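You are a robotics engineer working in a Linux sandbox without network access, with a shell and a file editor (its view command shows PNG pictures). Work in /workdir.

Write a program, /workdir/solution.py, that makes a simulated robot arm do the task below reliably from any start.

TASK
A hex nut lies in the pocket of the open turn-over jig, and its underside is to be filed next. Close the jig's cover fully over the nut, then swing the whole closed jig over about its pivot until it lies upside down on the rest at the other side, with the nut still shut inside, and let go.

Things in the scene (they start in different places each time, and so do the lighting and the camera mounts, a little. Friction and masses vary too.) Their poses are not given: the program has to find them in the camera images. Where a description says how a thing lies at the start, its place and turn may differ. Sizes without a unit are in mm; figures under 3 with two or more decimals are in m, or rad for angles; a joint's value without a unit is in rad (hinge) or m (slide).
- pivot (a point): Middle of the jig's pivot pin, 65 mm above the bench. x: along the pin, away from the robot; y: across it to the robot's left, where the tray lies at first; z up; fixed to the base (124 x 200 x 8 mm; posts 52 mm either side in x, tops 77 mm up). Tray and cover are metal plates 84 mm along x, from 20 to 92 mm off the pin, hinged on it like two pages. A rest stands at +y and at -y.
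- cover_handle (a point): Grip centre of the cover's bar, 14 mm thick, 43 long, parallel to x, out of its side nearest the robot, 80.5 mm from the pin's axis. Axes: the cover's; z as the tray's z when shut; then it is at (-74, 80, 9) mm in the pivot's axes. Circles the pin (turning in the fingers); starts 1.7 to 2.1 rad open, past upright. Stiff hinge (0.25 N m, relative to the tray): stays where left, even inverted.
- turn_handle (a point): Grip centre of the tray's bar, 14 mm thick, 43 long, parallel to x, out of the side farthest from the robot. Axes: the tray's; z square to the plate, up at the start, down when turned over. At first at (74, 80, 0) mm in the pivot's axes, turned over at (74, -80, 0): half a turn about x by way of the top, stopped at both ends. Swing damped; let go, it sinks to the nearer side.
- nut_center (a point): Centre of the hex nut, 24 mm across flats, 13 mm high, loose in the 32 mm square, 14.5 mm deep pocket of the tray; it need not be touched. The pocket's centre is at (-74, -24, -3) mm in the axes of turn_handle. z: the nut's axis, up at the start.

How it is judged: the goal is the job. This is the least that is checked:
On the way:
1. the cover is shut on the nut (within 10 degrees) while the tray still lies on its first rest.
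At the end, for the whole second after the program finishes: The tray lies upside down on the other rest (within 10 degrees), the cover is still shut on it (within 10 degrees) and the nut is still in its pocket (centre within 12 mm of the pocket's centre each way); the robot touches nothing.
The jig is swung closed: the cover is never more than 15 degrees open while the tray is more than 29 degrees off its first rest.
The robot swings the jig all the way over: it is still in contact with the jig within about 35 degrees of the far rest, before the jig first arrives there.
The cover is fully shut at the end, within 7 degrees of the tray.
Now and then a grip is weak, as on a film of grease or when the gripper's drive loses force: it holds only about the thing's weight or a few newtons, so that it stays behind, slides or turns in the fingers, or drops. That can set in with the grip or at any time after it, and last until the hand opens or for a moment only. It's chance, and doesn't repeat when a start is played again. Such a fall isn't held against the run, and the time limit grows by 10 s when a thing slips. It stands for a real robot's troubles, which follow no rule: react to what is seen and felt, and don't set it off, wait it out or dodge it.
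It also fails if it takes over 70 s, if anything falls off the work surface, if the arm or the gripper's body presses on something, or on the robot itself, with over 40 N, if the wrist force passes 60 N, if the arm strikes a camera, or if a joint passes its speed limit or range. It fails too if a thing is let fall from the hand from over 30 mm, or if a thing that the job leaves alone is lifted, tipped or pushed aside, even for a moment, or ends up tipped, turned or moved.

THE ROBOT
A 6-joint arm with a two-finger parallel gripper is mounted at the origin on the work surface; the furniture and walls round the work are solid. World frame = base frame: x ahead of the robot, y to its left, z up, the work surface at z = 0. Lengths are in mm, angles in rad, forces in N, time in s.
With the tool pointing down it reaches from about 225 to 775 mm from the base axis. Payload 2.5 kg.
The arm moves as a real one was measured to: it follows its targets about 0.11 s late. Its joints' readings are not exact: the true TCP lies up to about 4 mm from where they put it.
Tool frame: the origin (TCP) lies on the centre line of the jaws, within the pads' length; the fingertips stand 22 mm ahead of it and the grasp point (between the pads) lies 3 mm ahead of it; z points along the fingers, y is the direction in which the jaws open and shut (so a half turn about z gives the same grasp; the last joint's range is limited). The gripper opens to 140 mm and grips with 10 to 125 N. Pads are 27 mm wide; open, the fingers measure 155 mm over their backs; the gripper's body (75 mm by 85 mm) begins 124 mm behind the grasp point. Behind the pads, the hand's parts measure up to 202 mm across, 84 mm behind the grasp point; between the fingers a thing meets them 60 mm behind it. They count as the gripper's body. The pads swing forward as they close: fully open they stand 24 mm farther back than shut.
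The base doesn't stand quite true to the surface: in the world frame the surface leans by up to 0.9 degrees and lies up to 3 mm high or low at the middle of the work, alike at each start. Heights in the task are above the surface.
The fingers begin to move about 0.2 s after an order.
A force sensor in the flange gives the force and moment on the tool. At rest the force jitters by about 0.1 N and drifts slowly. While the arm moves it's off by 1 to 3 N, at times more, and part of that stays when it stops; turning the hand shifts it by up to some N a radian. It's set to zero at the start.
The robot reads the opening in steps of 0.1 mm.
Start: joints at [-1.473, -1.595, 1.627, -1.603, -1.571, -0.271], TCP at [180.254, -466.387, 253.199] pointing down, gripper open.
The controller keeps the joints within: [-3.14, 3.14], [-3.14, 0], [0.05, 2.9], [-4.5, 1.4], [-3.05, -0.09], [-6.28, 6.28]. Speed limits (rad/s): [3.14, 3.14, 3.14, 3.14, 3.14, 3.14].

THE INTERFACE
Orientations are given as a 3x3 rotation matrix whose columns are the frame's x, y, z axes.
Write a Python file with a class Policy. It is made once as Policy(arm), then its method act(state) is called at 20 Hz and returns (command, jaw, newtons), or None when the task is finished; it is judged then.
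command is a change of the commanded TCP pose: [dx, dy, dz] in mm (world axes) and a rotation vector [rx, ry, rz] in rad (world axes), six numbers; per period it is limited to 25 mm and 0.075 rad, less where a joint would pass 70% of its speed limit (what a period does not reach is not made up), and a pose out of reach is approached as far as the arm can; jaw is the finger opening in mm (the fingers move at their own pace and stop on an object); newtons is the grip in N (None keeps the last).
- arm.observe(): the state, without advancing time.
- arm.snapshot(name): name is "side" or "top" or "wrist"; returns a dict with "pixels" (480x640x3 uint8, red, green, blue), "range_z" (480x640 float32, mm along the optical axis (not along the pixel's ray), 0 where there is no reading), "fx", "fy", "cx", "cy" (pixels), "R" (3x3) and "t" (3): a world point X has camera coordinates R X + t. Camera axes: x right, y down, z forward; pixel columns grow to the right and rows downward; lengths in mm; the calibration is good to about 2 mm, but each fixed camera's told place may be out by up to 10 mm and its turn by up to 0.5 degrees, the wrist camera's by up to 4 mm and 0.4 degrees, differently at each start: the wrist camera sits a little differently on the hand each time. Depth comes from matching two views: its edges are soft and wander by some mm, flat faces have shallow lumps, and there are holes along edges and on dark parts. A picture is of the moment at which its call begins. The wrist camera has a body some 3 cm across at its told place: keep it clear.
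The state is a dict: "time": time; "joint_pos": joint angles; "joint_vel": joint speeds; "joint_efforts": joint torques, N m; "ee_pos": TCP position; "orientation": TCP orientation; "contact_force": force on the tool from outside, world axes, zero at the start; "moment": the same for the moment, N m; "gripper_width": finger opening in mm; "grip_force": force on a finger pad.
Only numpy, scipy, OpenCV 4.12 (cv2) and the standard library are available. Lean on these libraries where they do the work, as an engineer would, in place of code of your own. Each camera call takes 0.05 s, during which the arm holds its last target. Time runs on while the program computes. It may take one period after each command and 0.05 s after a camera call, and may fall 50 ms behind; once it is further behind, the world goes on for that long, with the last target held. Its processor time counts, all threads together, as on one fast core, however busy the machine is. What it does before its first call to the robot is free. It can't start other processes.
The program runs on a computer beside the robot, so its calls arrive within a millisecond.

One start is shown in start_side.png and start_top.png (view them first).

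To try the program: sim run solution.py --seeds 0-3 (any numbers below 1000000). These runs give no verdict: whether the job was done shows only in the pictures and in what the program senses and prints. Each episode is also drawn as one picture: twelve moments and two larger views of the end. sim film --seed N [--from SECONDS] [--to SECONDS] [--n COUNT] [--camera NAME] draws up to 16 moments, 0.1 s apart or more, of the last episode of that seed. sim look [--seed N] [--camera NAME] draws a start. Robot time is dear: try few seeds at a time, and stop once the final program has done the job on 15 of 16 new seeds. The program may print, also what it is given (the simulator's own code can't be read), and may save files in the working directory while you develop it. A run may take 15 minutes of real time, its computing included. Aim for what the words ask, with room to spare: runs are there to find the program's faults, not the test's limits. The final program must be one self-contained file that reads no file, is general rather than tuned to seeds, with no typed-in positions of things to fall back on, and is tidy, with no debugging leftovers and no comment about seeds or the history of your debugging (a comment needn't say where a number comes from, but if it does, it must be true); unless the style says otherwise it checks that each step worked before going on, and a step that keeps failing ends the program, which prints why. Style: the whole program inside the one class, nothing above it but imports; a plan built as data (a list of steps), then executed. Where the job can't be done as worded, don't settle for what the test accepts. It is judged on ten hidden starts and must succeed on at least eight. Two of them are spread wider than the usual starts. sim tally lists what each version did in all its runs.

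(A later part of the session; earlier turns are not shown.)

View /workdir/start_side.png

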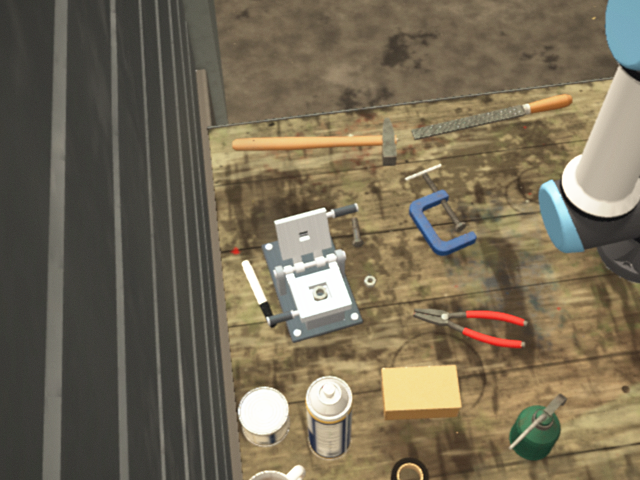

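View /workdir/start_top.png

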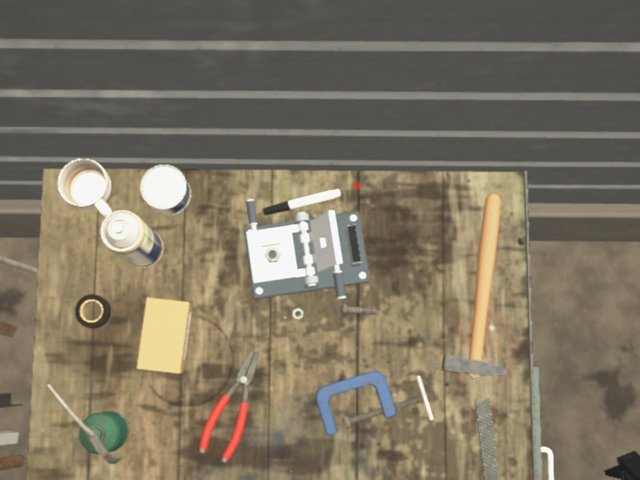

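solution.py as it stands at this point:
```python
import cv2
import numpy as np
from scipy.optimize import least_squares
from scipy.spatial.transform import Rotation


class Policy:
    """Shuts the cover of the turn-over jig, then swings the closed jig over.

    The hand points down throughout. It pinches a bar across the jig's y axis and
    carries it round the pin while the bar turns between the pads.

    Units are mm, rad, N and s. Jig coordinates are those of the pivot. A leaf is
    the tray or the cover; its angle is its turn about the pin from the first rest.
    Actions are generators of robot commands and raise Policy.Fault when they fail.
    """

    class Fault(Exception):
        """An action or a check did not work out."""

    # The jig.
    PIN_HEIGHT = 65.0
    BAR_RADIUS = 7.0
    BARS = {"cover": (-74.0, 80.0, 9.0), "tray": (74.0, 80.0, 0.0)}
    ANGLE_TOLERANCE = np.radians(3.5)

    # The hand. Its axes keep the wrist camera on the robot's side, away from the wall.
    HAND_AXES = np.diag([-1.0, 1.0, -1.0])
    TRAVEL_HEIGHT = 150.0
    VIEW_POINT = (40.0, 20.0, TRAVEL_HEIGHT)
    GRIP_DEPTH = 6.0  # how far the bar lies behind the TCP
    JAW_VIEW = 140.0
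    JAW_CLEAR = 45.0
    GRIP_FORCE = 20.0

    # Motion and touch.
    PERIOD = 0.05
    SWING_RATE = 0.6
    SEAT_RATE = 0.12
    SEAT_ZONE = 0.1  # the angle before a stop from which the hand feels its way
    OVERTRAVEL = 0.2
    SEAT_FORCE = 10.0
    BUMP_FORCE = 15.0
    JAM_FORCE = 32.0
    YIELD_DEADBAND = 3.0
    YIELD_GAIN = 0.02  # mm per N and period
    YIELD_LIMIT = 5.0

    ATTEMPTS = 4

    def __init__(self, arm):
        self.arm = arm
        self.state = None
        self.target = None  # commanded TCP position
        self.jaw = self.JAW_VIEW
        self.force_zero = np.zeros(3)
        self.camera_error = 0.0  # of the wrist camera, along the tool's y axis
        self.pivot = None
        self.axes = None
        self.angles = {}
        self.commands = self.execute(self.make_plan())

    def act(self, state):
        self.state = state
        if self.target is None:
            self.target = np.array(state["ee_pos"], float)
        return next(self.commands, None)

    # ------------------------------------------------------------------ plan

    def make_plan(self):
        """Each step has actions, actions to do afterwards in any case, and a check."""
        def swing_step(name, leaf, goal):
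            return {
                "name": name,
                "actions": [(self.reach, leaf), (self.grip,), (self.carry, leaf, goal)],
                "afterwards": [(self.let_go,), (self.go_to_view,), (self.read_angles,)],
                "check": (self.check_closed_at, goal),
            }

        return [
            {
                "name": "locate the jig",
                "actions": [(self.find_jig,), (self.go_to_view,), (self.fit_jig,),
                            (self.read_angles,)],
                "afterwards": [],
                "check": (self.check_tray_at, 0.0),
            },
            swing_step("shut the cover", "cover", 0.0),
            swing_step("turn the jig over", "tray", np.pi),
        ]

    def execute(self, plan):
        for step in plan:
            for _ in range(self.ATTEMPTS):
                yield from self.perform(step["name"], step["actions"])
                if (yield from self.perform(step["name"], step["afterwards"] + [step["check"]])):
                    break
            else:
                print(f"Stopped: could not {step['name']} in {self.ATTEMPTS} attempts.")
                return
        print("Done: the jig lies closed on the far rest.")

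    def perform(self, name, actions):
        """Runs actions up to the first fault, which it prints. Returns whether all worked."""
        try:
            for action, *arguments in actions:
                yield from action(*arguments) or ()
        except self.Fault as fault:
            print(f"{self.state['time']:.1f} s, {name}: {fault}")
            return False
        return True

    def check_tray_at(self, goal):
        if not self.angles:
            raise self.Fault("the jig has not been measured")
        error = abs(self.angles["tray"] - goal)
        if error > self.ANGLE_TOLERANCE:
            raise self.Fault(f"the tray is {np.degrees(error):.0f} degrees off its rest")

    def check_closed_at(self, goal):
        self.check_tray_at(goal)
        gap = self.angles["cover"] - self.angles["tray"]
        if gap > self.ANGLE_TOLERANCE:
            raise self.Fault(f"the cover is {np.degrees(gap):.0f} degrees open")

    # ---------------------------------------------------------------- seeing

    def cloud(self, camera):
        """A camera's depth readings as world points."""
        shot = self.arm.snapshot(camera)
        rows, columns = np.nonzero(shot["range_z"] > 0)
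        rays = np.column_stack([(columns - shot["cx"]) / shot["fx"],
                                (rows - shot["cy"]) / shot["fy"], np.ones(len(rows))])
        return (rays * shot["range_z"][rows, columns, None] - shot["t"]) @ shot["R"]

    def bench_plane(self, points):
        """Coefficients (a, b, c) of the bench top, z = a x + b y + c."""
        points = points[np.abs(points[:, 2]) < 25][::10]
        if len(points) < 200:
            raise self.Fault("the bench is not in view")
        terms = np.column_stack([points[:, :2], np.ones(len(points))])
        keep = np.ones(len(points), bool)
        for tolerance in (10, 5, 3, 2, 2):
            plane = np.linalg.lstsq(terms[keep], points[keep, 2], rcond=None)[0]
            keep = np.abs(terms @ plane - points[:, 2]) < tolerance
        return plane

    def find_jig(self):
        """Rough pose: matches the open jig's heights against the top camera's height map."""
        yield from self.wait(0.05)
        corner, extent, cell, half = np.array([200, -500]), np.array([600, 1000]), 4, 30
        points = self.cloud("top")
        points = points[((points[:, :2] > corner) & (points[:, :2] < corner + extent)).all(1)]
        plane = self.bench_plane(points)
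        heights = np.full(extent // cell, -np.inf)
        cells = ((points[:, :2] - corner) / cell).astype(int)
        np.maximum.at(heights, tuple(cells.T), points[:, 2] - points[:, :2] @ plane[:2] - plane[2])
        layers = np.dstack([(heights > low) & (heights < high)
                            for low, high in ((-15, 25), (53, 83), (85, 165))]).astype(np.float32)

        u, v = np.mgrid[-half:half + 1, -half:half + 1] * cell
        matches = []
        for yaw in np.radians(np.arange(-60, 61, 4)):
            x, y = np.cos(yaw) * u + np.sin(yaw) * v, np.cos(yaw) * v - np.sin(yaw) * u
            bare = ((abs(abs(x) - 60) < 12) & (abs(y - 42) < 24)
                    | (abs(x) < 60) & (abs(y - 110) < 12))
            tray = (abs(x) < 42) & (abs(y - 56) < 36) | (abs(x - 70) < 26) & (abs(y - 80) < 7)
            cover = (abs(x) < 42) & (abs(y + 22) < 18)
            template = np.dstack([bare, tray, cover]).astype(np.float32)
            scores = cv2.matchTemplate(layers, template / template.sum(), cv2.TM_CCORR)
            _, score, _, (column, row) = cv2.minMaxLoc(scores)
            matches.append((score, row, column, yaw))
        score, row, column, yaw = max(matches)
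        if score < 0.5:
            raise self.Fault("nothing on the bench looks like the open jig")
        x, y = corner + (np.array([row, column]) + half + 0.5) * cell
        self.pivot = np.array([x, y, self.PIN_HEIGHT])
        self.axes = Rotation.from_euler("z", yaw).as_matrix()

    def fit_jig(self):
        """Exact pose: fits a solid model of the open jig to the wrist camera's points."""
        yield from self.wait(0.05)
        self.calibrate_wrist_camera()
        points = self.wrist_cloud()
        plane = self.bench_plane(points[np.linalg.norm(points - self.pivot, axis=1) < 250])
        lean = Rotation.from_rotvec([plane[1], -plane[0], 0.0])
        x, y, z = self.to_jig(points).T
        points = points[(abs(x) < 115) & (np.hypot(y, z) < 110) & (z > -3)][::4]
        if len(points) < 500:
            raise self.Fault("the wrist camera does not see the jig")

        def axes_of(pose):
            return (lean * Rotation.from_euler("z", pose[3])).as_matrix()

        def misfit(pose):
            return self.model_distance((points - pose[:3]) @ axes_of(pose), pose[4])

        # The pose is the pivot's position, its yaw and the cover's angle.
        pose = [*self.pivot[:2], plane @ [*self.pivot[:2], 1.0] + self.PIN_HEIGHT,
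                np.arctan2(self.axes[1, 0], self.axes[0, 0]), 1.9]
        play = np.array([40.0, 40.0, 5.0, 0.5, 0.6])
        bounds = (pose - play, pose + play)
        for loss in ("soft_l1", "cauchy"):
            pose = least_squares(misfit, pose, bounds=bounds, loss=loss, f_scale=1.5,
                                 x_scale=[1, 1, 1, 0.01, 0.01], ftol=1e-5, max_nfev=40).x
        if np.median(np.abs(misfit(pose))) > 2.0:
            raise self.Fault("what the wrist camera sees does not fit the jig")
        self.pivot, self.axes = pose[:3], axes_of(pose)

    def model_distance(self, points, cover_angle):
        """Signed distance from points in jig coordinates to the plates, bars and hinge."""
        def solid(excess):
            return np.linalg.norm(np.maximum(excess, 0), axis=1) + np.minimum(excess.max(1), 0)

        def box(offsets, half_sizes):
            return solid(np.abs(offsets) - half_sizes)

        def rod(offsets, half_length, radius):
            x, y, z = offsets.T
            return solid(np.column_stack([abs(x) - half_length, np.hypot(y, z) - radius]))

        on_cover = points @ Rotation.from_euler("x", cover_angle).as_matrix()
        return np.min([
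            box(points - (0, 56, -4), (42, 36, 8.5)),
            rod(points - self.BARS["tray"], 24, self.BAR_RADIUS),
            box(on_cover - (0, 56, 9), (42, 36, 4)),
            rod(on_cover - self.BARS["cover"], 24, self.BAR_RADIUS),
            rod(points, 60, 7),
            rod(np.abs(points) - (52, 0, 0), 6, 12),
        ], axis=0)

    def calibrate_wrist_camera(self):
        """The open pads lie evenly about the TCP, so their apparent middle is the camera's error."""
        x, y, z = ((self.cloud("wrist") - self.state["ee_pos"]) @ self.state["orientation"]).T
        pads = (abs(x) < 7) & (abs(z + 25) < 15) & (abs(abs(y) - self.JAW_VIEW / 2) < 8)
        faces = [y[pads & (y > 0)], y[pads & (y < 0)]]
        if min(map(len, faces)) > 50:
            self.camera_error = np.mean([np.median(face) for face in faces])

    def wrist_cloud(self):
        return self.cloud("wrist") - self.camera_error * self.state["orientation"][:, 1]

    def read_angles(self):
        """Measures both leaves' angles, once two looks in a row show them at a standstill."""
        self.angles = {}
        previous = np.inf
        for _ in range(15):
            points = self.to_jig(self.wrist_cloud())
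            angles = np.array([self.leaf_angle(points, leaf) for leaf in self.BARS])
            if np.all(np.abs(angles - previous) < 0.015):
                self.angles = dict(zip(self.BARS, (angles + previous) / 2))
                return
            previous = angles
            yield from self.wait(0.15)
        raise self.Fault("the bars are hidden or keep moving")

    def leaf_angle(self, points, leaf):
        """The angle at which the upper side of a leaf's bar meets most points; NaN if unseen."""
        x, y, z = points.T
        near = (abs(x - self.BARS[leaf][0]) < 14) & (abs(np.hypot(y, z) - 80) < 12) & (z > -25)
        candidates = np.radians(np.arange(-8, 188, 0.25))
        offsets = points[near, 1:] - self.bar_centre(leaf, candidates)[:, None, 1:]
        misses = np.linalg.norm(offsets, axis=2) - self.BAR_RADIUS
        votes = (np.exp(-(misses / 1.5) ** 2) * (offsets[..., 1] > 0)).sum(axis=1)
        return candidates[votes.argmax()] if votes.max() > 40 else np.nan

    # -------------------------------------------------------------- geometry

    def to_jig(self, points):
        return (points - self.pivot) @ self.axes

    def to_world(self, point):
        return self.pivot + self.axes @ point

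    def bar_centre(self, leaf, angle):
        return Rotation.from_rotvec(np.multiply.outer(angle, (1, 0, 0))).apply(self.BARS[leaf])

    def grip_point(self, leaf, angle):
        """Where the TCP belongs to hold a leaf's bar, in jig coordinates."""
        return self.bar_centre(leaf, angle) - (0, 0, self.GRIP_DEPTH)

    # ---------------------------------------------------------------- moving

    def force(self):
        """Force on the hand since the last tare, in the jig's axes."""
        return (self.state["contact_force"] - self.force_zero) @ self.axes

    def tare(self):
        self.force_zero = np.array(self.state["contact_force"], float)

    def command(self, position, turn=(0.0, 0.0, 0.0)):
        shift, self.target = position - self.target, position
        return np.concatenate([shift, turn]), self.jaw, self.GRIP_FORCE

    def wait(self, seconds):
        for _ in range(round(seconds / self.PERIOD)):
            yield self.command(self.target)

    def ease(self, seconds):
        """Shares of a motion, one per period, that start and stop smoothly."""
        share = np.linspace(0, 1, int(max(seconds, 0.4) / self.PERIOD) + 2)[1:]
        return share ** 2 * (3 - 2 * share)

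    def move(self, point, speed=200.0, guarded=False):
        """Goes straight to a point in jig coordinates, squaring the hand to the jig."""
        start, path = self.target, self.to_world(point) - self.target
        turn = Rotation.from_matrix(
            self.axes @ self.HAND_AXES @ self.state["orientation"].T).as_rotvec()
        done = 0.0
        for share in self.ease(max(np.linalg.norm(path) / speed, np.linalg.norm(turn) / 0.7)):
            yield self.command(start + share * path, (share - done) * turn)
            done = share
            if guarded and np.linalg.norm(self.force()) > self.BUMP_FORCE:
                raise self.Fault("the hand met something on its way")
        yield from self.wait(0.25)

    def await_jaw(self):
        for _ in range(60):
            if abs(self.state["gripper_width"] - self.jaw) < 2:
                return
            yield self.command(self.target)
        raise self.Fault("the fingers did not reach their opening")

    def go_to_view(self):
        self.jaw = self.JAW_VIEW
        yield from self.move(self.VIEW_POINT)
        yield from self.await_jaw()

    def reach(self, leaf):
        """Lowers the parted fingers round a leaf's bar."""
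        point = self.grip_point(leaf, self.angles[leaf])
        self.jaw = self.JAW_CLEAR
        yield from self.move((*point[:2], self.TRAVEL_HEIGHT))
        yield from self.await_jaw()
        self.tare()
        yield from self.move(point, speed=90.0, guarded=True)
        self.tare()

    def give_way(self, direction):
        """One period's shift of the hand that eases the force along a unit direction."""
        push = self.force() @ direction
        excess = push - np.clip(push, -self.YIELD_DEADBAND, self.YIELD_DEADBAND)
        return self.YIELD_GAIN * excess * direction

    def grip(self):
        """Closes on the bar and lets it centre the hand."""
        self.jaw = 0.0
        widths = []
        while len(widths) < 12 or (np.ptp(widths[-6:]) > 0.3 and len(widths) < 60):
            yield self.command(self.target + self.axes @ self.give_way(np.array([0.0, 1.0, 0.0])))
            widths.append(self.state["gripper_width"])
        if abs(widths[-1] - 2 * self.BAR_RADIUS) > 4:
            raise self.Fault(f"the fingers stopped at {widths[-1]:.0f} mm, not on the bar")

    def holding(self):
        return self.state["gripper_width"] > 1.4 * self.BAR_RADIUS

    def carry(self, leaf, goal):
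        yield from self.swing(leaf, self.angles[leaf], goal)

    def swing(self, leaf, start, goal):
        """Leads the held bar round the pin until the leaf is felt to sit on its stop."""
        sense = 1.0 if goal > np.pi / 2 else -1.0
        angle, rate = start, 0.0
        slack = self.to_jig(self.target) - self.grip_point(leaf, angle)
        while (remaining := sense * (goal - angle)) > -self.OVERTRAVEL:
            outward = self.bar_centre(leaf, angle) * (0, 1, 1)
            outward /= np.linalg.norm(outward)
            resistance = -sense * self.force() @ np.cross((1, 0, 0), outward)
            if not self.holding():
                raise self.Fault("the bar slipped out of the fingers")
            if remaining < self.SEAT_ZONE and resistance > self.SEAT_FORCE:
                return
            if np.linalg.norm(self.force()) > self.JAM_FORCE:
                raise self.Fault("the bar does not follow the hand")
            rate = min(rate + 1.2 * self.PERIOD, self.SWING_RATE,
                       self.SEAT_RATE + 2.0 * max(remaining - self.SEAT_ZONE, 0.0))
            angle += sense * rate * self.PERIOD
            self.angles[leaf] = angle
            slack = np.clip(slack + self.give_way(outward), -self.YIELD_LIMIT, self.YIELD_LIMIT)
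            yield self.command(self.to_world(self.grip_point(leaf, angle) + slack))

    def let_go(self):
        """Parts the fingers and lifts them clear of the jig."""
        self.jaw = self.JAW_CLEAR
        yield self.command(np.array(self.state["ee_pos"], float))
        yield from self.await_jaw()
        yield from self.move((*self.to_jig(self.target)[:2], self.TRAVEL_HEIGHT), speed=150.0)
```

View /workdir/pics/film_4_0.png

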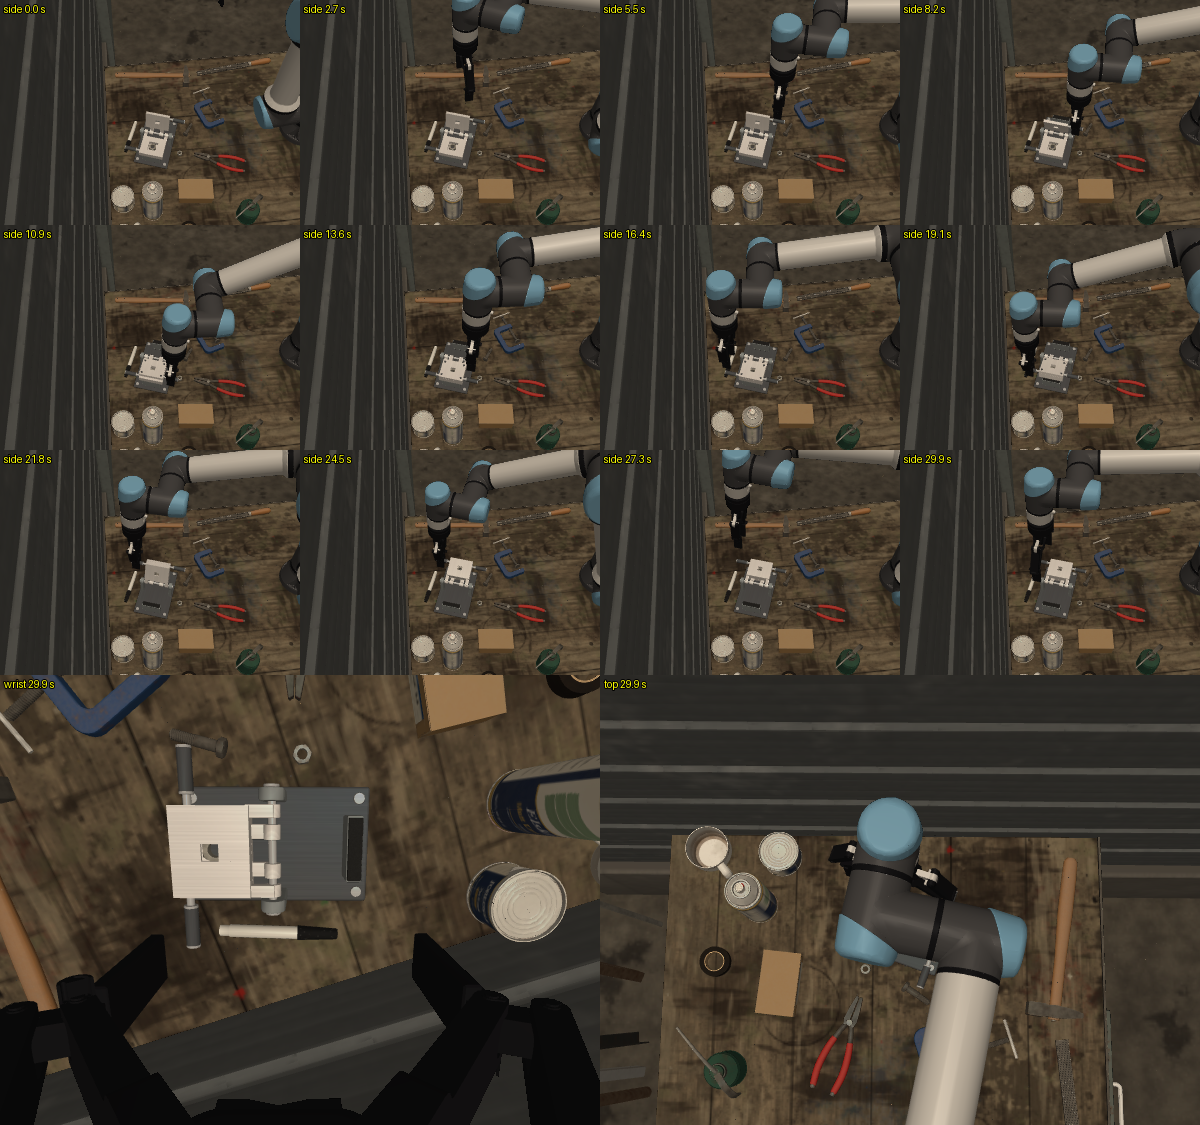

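```bash
cd /workdir; python3 - <<'E'
s=open('solution.py').read()
def between(a,b,new):
    global s
    i=s.index(a); j=s.index(b,i) if b else len(s); s=s[:i]+new+s[j:]
def rep(a,b):
    global s
    assert s.count(a)==1,a; s=s.replace(a,b)
between("    GRIP_DEPTH =","    ATTEMPTS",'''    LOWEST_HEIGHT = -18.0  # keeps the fingertips above small things on the bench
    GRIP_DEPTH = 8.0  # how far the bar lies behind the TCP
    JAW_VIEW = 140.0
    JAW_CLEAR = 45.0
    GRIP_FORCE = 18.0

    # Motion and touch.
    PERIOD = 0.05
    SWING_RATE = 0.55
    SEAT_RATE = 0.13
    SEAT_ZONE = 0.1  # the angle before a stop from which the hand feels its way
    OVERTRAVEL = 0.25  # the bar rolls along the pads, so it may reach its stop late
    SEAT_FORCE = 7.0  # the rise in resistance that marks the stop
    BUMP_FORCE = 15.0
    SLOW_FORCE = 20.0
    JAM_FORCE = 34.0
    RETREAT_JAM_FORCE = 48.0
    YIELD_DEADBAND = 3.0
    YIELD_GAIN = 0.035  # mm per N and period
    YIELD_LIMITS = np.array([2.0, 6.0, 10.0])

''')
between("    def make_plan","    def perform",'''    def make_plan(self):
        """A step has worked if its "verify" list does or, lacking one, if its actions do."""
        inspect = [(self.let_go,), (self.go_to_view,), (self.read_angles,)]
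        return [
            {
                "name": "find the jig",
                "actions": [(self.wait, 0.05), (self.find_jig,)],
            },
            {
                "name": "measure the jig",
                "actions": [(self.go_to_view,), (self.calibrate_wrist_camera,), (self.fit_jig,),
                            (self.read_angles,), (self.check_tray_at, 0.0)],
            },
            {
                "name": "shut the cover",
                "actions": [(self.reach, "cover"), (self.grip,), (self.swing, "cover", 0.0)],
                "verify": inspect + [(self.check_tray_at, 0.0), (self.check_cover_shut,)],
            },
            {
                "name": "turn the jig over",
                "actions": [(self.check_safe_to_turn,), (self.reach, "tray"), (self.grip,),
                            (self.turn_over,)],
                "verify": inspect + [(self.check_tray_at, np.pi), (self.check_cover_shut,)],
            },
        ]

    def execute(self, plan):
        for step in plan:
            for _ in range(self.ATTEMPTS):
                worked = yield from self.perform(step["name"], step["actions"])
                if "verify" in step:
                    worked = yield from self.perform(step["name"], step["verify"])
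                if worked:
                    break
            else:
                print(f"Stopped: could not {step['name']} in {self.ATTEMPTS} attempts.")
                return
        print("Done: the jig lies closed on the far rest.")

''')
between("    def check_tray_at","    # ---------------------------------------------------------------- seeing",'''    def angle(self, leaf):
        if leaf not in self.angles:
            raise self.Fault(f"the {leaf}'s angle is not known")
        return self.angles[leaf]

    def check_tray_at(self, goal):
        error = abs(self.angle("tray") - goal)
        if error > self.ANGLE_TOLERANCE:
            raise self.Fault(f"the tray is {np.degrees(error):.0f} degrees off its rest")

    def check_cover_shut(self):
        gap = self.angle("cover") - self.angle("tray")
        if gap > self.ANGLE_TOLERANCE:
            raise self.Fault(f"the cover is {np.degrees(gap):.0f} degrees open")

    def check_safe_to_turn(self):
        """The tray may leave the first side only with the cover shut."""
        if self.angle("tray") < np.pi / 2:
            self.check_cover_shut()

''')
rep('''        yield from self.wait(0.05)
        corner''','        corner')
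rep('''        yield from self.wait(0.05)
        self.calibrate_wrist_camera()
''','')
rep("    Actions are generators of robot commands and raise Policy.Fault when they fail.","    Actions that move are generators of robot commands; any action that fails\n    raises Policy.Fault.")
rep("self.grip_point(leaf, self.angles[leaf])","self.grip_point(leaf, self.angle(leaf))")
rep('''        yield from self.move(self.VIEW_POINT)
        yield from self.await_jaw()
''','''        yield from self.move(self.VIEW_POINT)
        yield from self.await_jaw()
        self.target = np.array(self.state["ee_pos"], float)
''')
between("    def give_way",None,'''    def give_way(self, direction):
        """One period's shift of the hand that eases the force along a unit direction."""
        push = self.force() @ direction
        excess = push - np.clip(push, -self.YIELD_DEADBAND, self.YIELD_DEADBAND)
        return self.YIELD_GAIN * excess * np.asarray(direction)

    def grip(self):
        """Closes on the bar and lets it centre the hand."""
        self.jaw = 0.0
        widths = []
        while len(widths) < 12 or (np.ptp(widths[-6:]) > 0.3 and len(widths) < 60):
            yield self.command(self.target + self.axes @ self.give_way((0, 1, 0)))
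            widths.append(self.state["gripper_width"])
        if abs(widths[-1] - 2 * self.BAR_RADIUS) > 4:
            raise self.Fault(f"the fingers stopped at {widths[-1]:.0f} mm, not on the bar")

    def holding(self):
        return self.state["gripper_width"] > self.BAR_RADIUS

    def swing(self, leaf, goal, jam_force=JAM_FORCE):
        """Leads the held bar round the pin until its stop is felt or the travel runs out."""
        sense = 1.0 if goal > np.pi / 2 else -1.0
        angle, rate = self.angle(leaf), 0.0
        slack = self.to_jig(self.target) - self.grip_point(leaf, angle)
        drag = 5.0  # running mean of the resistance away from the stop
        while (remaining := sense * (goal - angle)) > -self.OVERTRAVEL:
            outward = self.bar_centre(leaf, angle) * (0, 1, 1)
            outward /= np.linalg.norm(outward)
            load = np.linalg.norm(self.force())
            resistance = -sense * self.force() @ np.cross((1, 0, 0), outward)
            if not self.holding():
                raise self.Fault("the bar slipped out of the fingers")
            if remaining > self.SEAT_ZONE:
                drag += 0.1 * (max(resistance, 0.0) - drag)
            elif resistance > drag + self.SEAT_FORCE:
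                return
            if load > jam_force:
                raise self.Fault("the bar does not follow the hand")

            rate = min(rate + 1.2 * self.PERIOD,
                       self.SEAT_RATE + 2.5 * max(remaining - self.SEAT_ZONE, 0.0),
                       np.interp(load, (self.SLOW_FORCE, jam_force),
                                 (self.SWING_RATE, self.SEAT_RATE / 2)))
            angle += sense * rate * self.PERIOD
            self.angles[leaf] = angle
            slack = np.clip(slack + self.give_way(outward) + self.give_way((1, 0, 0)),
                            -self.YIELD_LIMITS, self.YIELD_LIMITS)
            point = self.grip_point(leaf, angle) + slack
            if point[2] < self.LOWEST_HEIGHT:
                return
            yield self.command(self.to_world(point))

    def turn_over(self):
        """Swings the tray over; if it jams in the air, takes it back rather than let it fall."""
        try:
            yield from self.swing("tray", np.pi)
        except self.Fault:
            if self.holding() and self.angle("tray") < np.pi - 2 * self.SEAT_ZONE:
                yield from self.swing("tray", 0.0, self.RETREAT_JAM_FORCE)
            raise

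    def let_go(self):
        """Stops pressing, parts the fingers and lifts them clear of the jig."""
        self.angles = {}
        self.jaw = self.JAW_CLEAR
        yield self.command(np.array(self.state["ee_pos"], float))
        yield from self.await_jaw()
        yield from self.move((*self.to_jig(self.target)[:2], self.TRAVEL_HEIGHT), speed=150.0)
''')
open('solution.py','w').write(s)
E
sed -i "s/'carry')/'swing','turn_over')/" devtail.py show.py; cat solution.py devtail.py > dev.py; sim run dev.py --seeds 1-6
```

```text
seed 1: ran (30.57 s, 0.42 s of it while the program computed)
  peaks (forces smoothed over 0.04 s; joint_speed as a share of its limit): {'wrist_N': 23.85, 'joint_speed': 0.46}
  printed:
    coarse [574. -50.  65.] 20.0
    fine [581.59 -56.27  64.66] 18.5 cam -2.3
    read_angles 4.2 [114.38   0.  ]
    swing 12.4 [-5.92  0.  ]
    read_angles 15.2 [ 0.12 -0.12]
    turn_over 26.5 [  0.12 188.99]
    read_angles 29.2 [180.   180.13]
    Done: the jig lies closed on the far rest.
    data/log_581_-56.pkl
seed 2: ran (29.55 s, 0.3 s of it while the program computed)
  peaks (forces smoothed over 0.04 s; joint_speed as a share of its limit): {'wrist_N': 21.93, 'joint_speed': 0.52}
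  printed:
    coarse [550. -42.  65.] -20.0
    fine [547.06 -42.23  64.75] -15.9 cam 1.1
    read_angles 4.2 [105.25   0.38]
    swing 11.5 [-0.99  0.38]
    read_angles 14.2 [0.12 0.25]
    turn_over 25.5 [  0.12 188.71]
    read_angles 28.2 [180.   179.88]
    Done: the jig lies closed on the far rest.
    data/log_547_-42.pkl
seed 3: ran (29.58 s, 0.28 s of it while the program computed)
  peaks (forces smoothed over 0.04 s; joint_speed as a share of its limit): {'wrist_N': 23.43, 'joint_speed': 0.52}
  printed:
    coarse [530. -38.  65.] 0.0
    fine [531.4  -31.19  66.26] 3.8 cam 0.3
    read_angles 3.9 [97.63  0.  ]
    swing 11.4 [-5.4  0. ]
    read_angles 14.2 [0.12 0.25]
    turn_over 25.5 [  0.12 189.08]
    read_angles 28.2 [180.   179.88]
    Done: the jig lies closed on the far rest.
    data/log_531_-31.pkl
seed 4: ran (30.63 s, 0.48 s of it while the program computed)
  peaks (forces smoothed over 0.04 s; joint_speed as a share of its limit): {'wrist_N': 18.88, 'joint_speed': 0.5}
  printed:
    coarse [ 586. -130.   65.] -16.0
    fine [ 592.42 -128.53   63.59] -15.8 cam 0.5
    read_angles 4.3 [113.5    0.38]
    swing 12.5 [-5.75  0.38]
    read_angles 15.3 [0.   0.38]
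    turn_over 26.6 [  0.   189.11]
    read_angles 29.3 [180.   180.25]
    Done: the jig lies closed on the far rest.
    data/log_592_-128.pkl
seed 5: ran (30.03 s, 0.33 s of it while the program computed)
  peaks (forces smoothed over 0.04 s; joint_speed as a share of its limit): {'wrist_N': 21.76, 'joint_speed': 0.51}
  printed:
    coarse [590. -42.  65.] -8.0
    fine [587.62 -36.68  63.26] -8.3 cam 1.3
    read_angles 4.2 [109.75  -0.12]
    swing 12.0 [-3.66 -0.12]
    read_angles 14.7 [0.25 0.12]
    turn_over 26.0 [  0.25 188.68]
    read_angles 28.7 [179.88 180.25]
    Done: the jig lies closed on the far rest.
    data/log_587_-36.pkl
seed 6: ran (30.34 s, 0.24 s of it while the program computed)
  peaks (forces smoothed over 0.04 s; joint_speed as a share of its limit): {'wrist_N': 21.72, 'joint_speed': 0.52}
  printed:
    coarse [566. -26.  65.] -8.0
    fine [570.03 -20.28  67.77] -4.4 cam 1.6
    read_angles 4.0 [111.88   0.  ]
    swing 12.2 [-5.76  0.  ]
    read_angles 14.9 [0.   0.12]
    turn_over 26.3 [  0.   189.05]
    read_angles 29.0 [180. 180.]
    Done: the jig lies closed on the far rest.
    data/log_570_-20.pkl
seed 1 drawn, picture: /workdir/pics/film_10_1.png
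seed 2 drawn, picture: /workdir/pics/film_10_2.png
seed 3 drawn, picture: /workdir/pics/film_10_3.png
seed 4 drawn, picture: /workdir/pics/film_10_4.png
seed 5 drawn, picture: /workdir/pics/film_10_5.png
seed 6 drawn, picture: /workdir/pics/film_10_6.png
6 run
```

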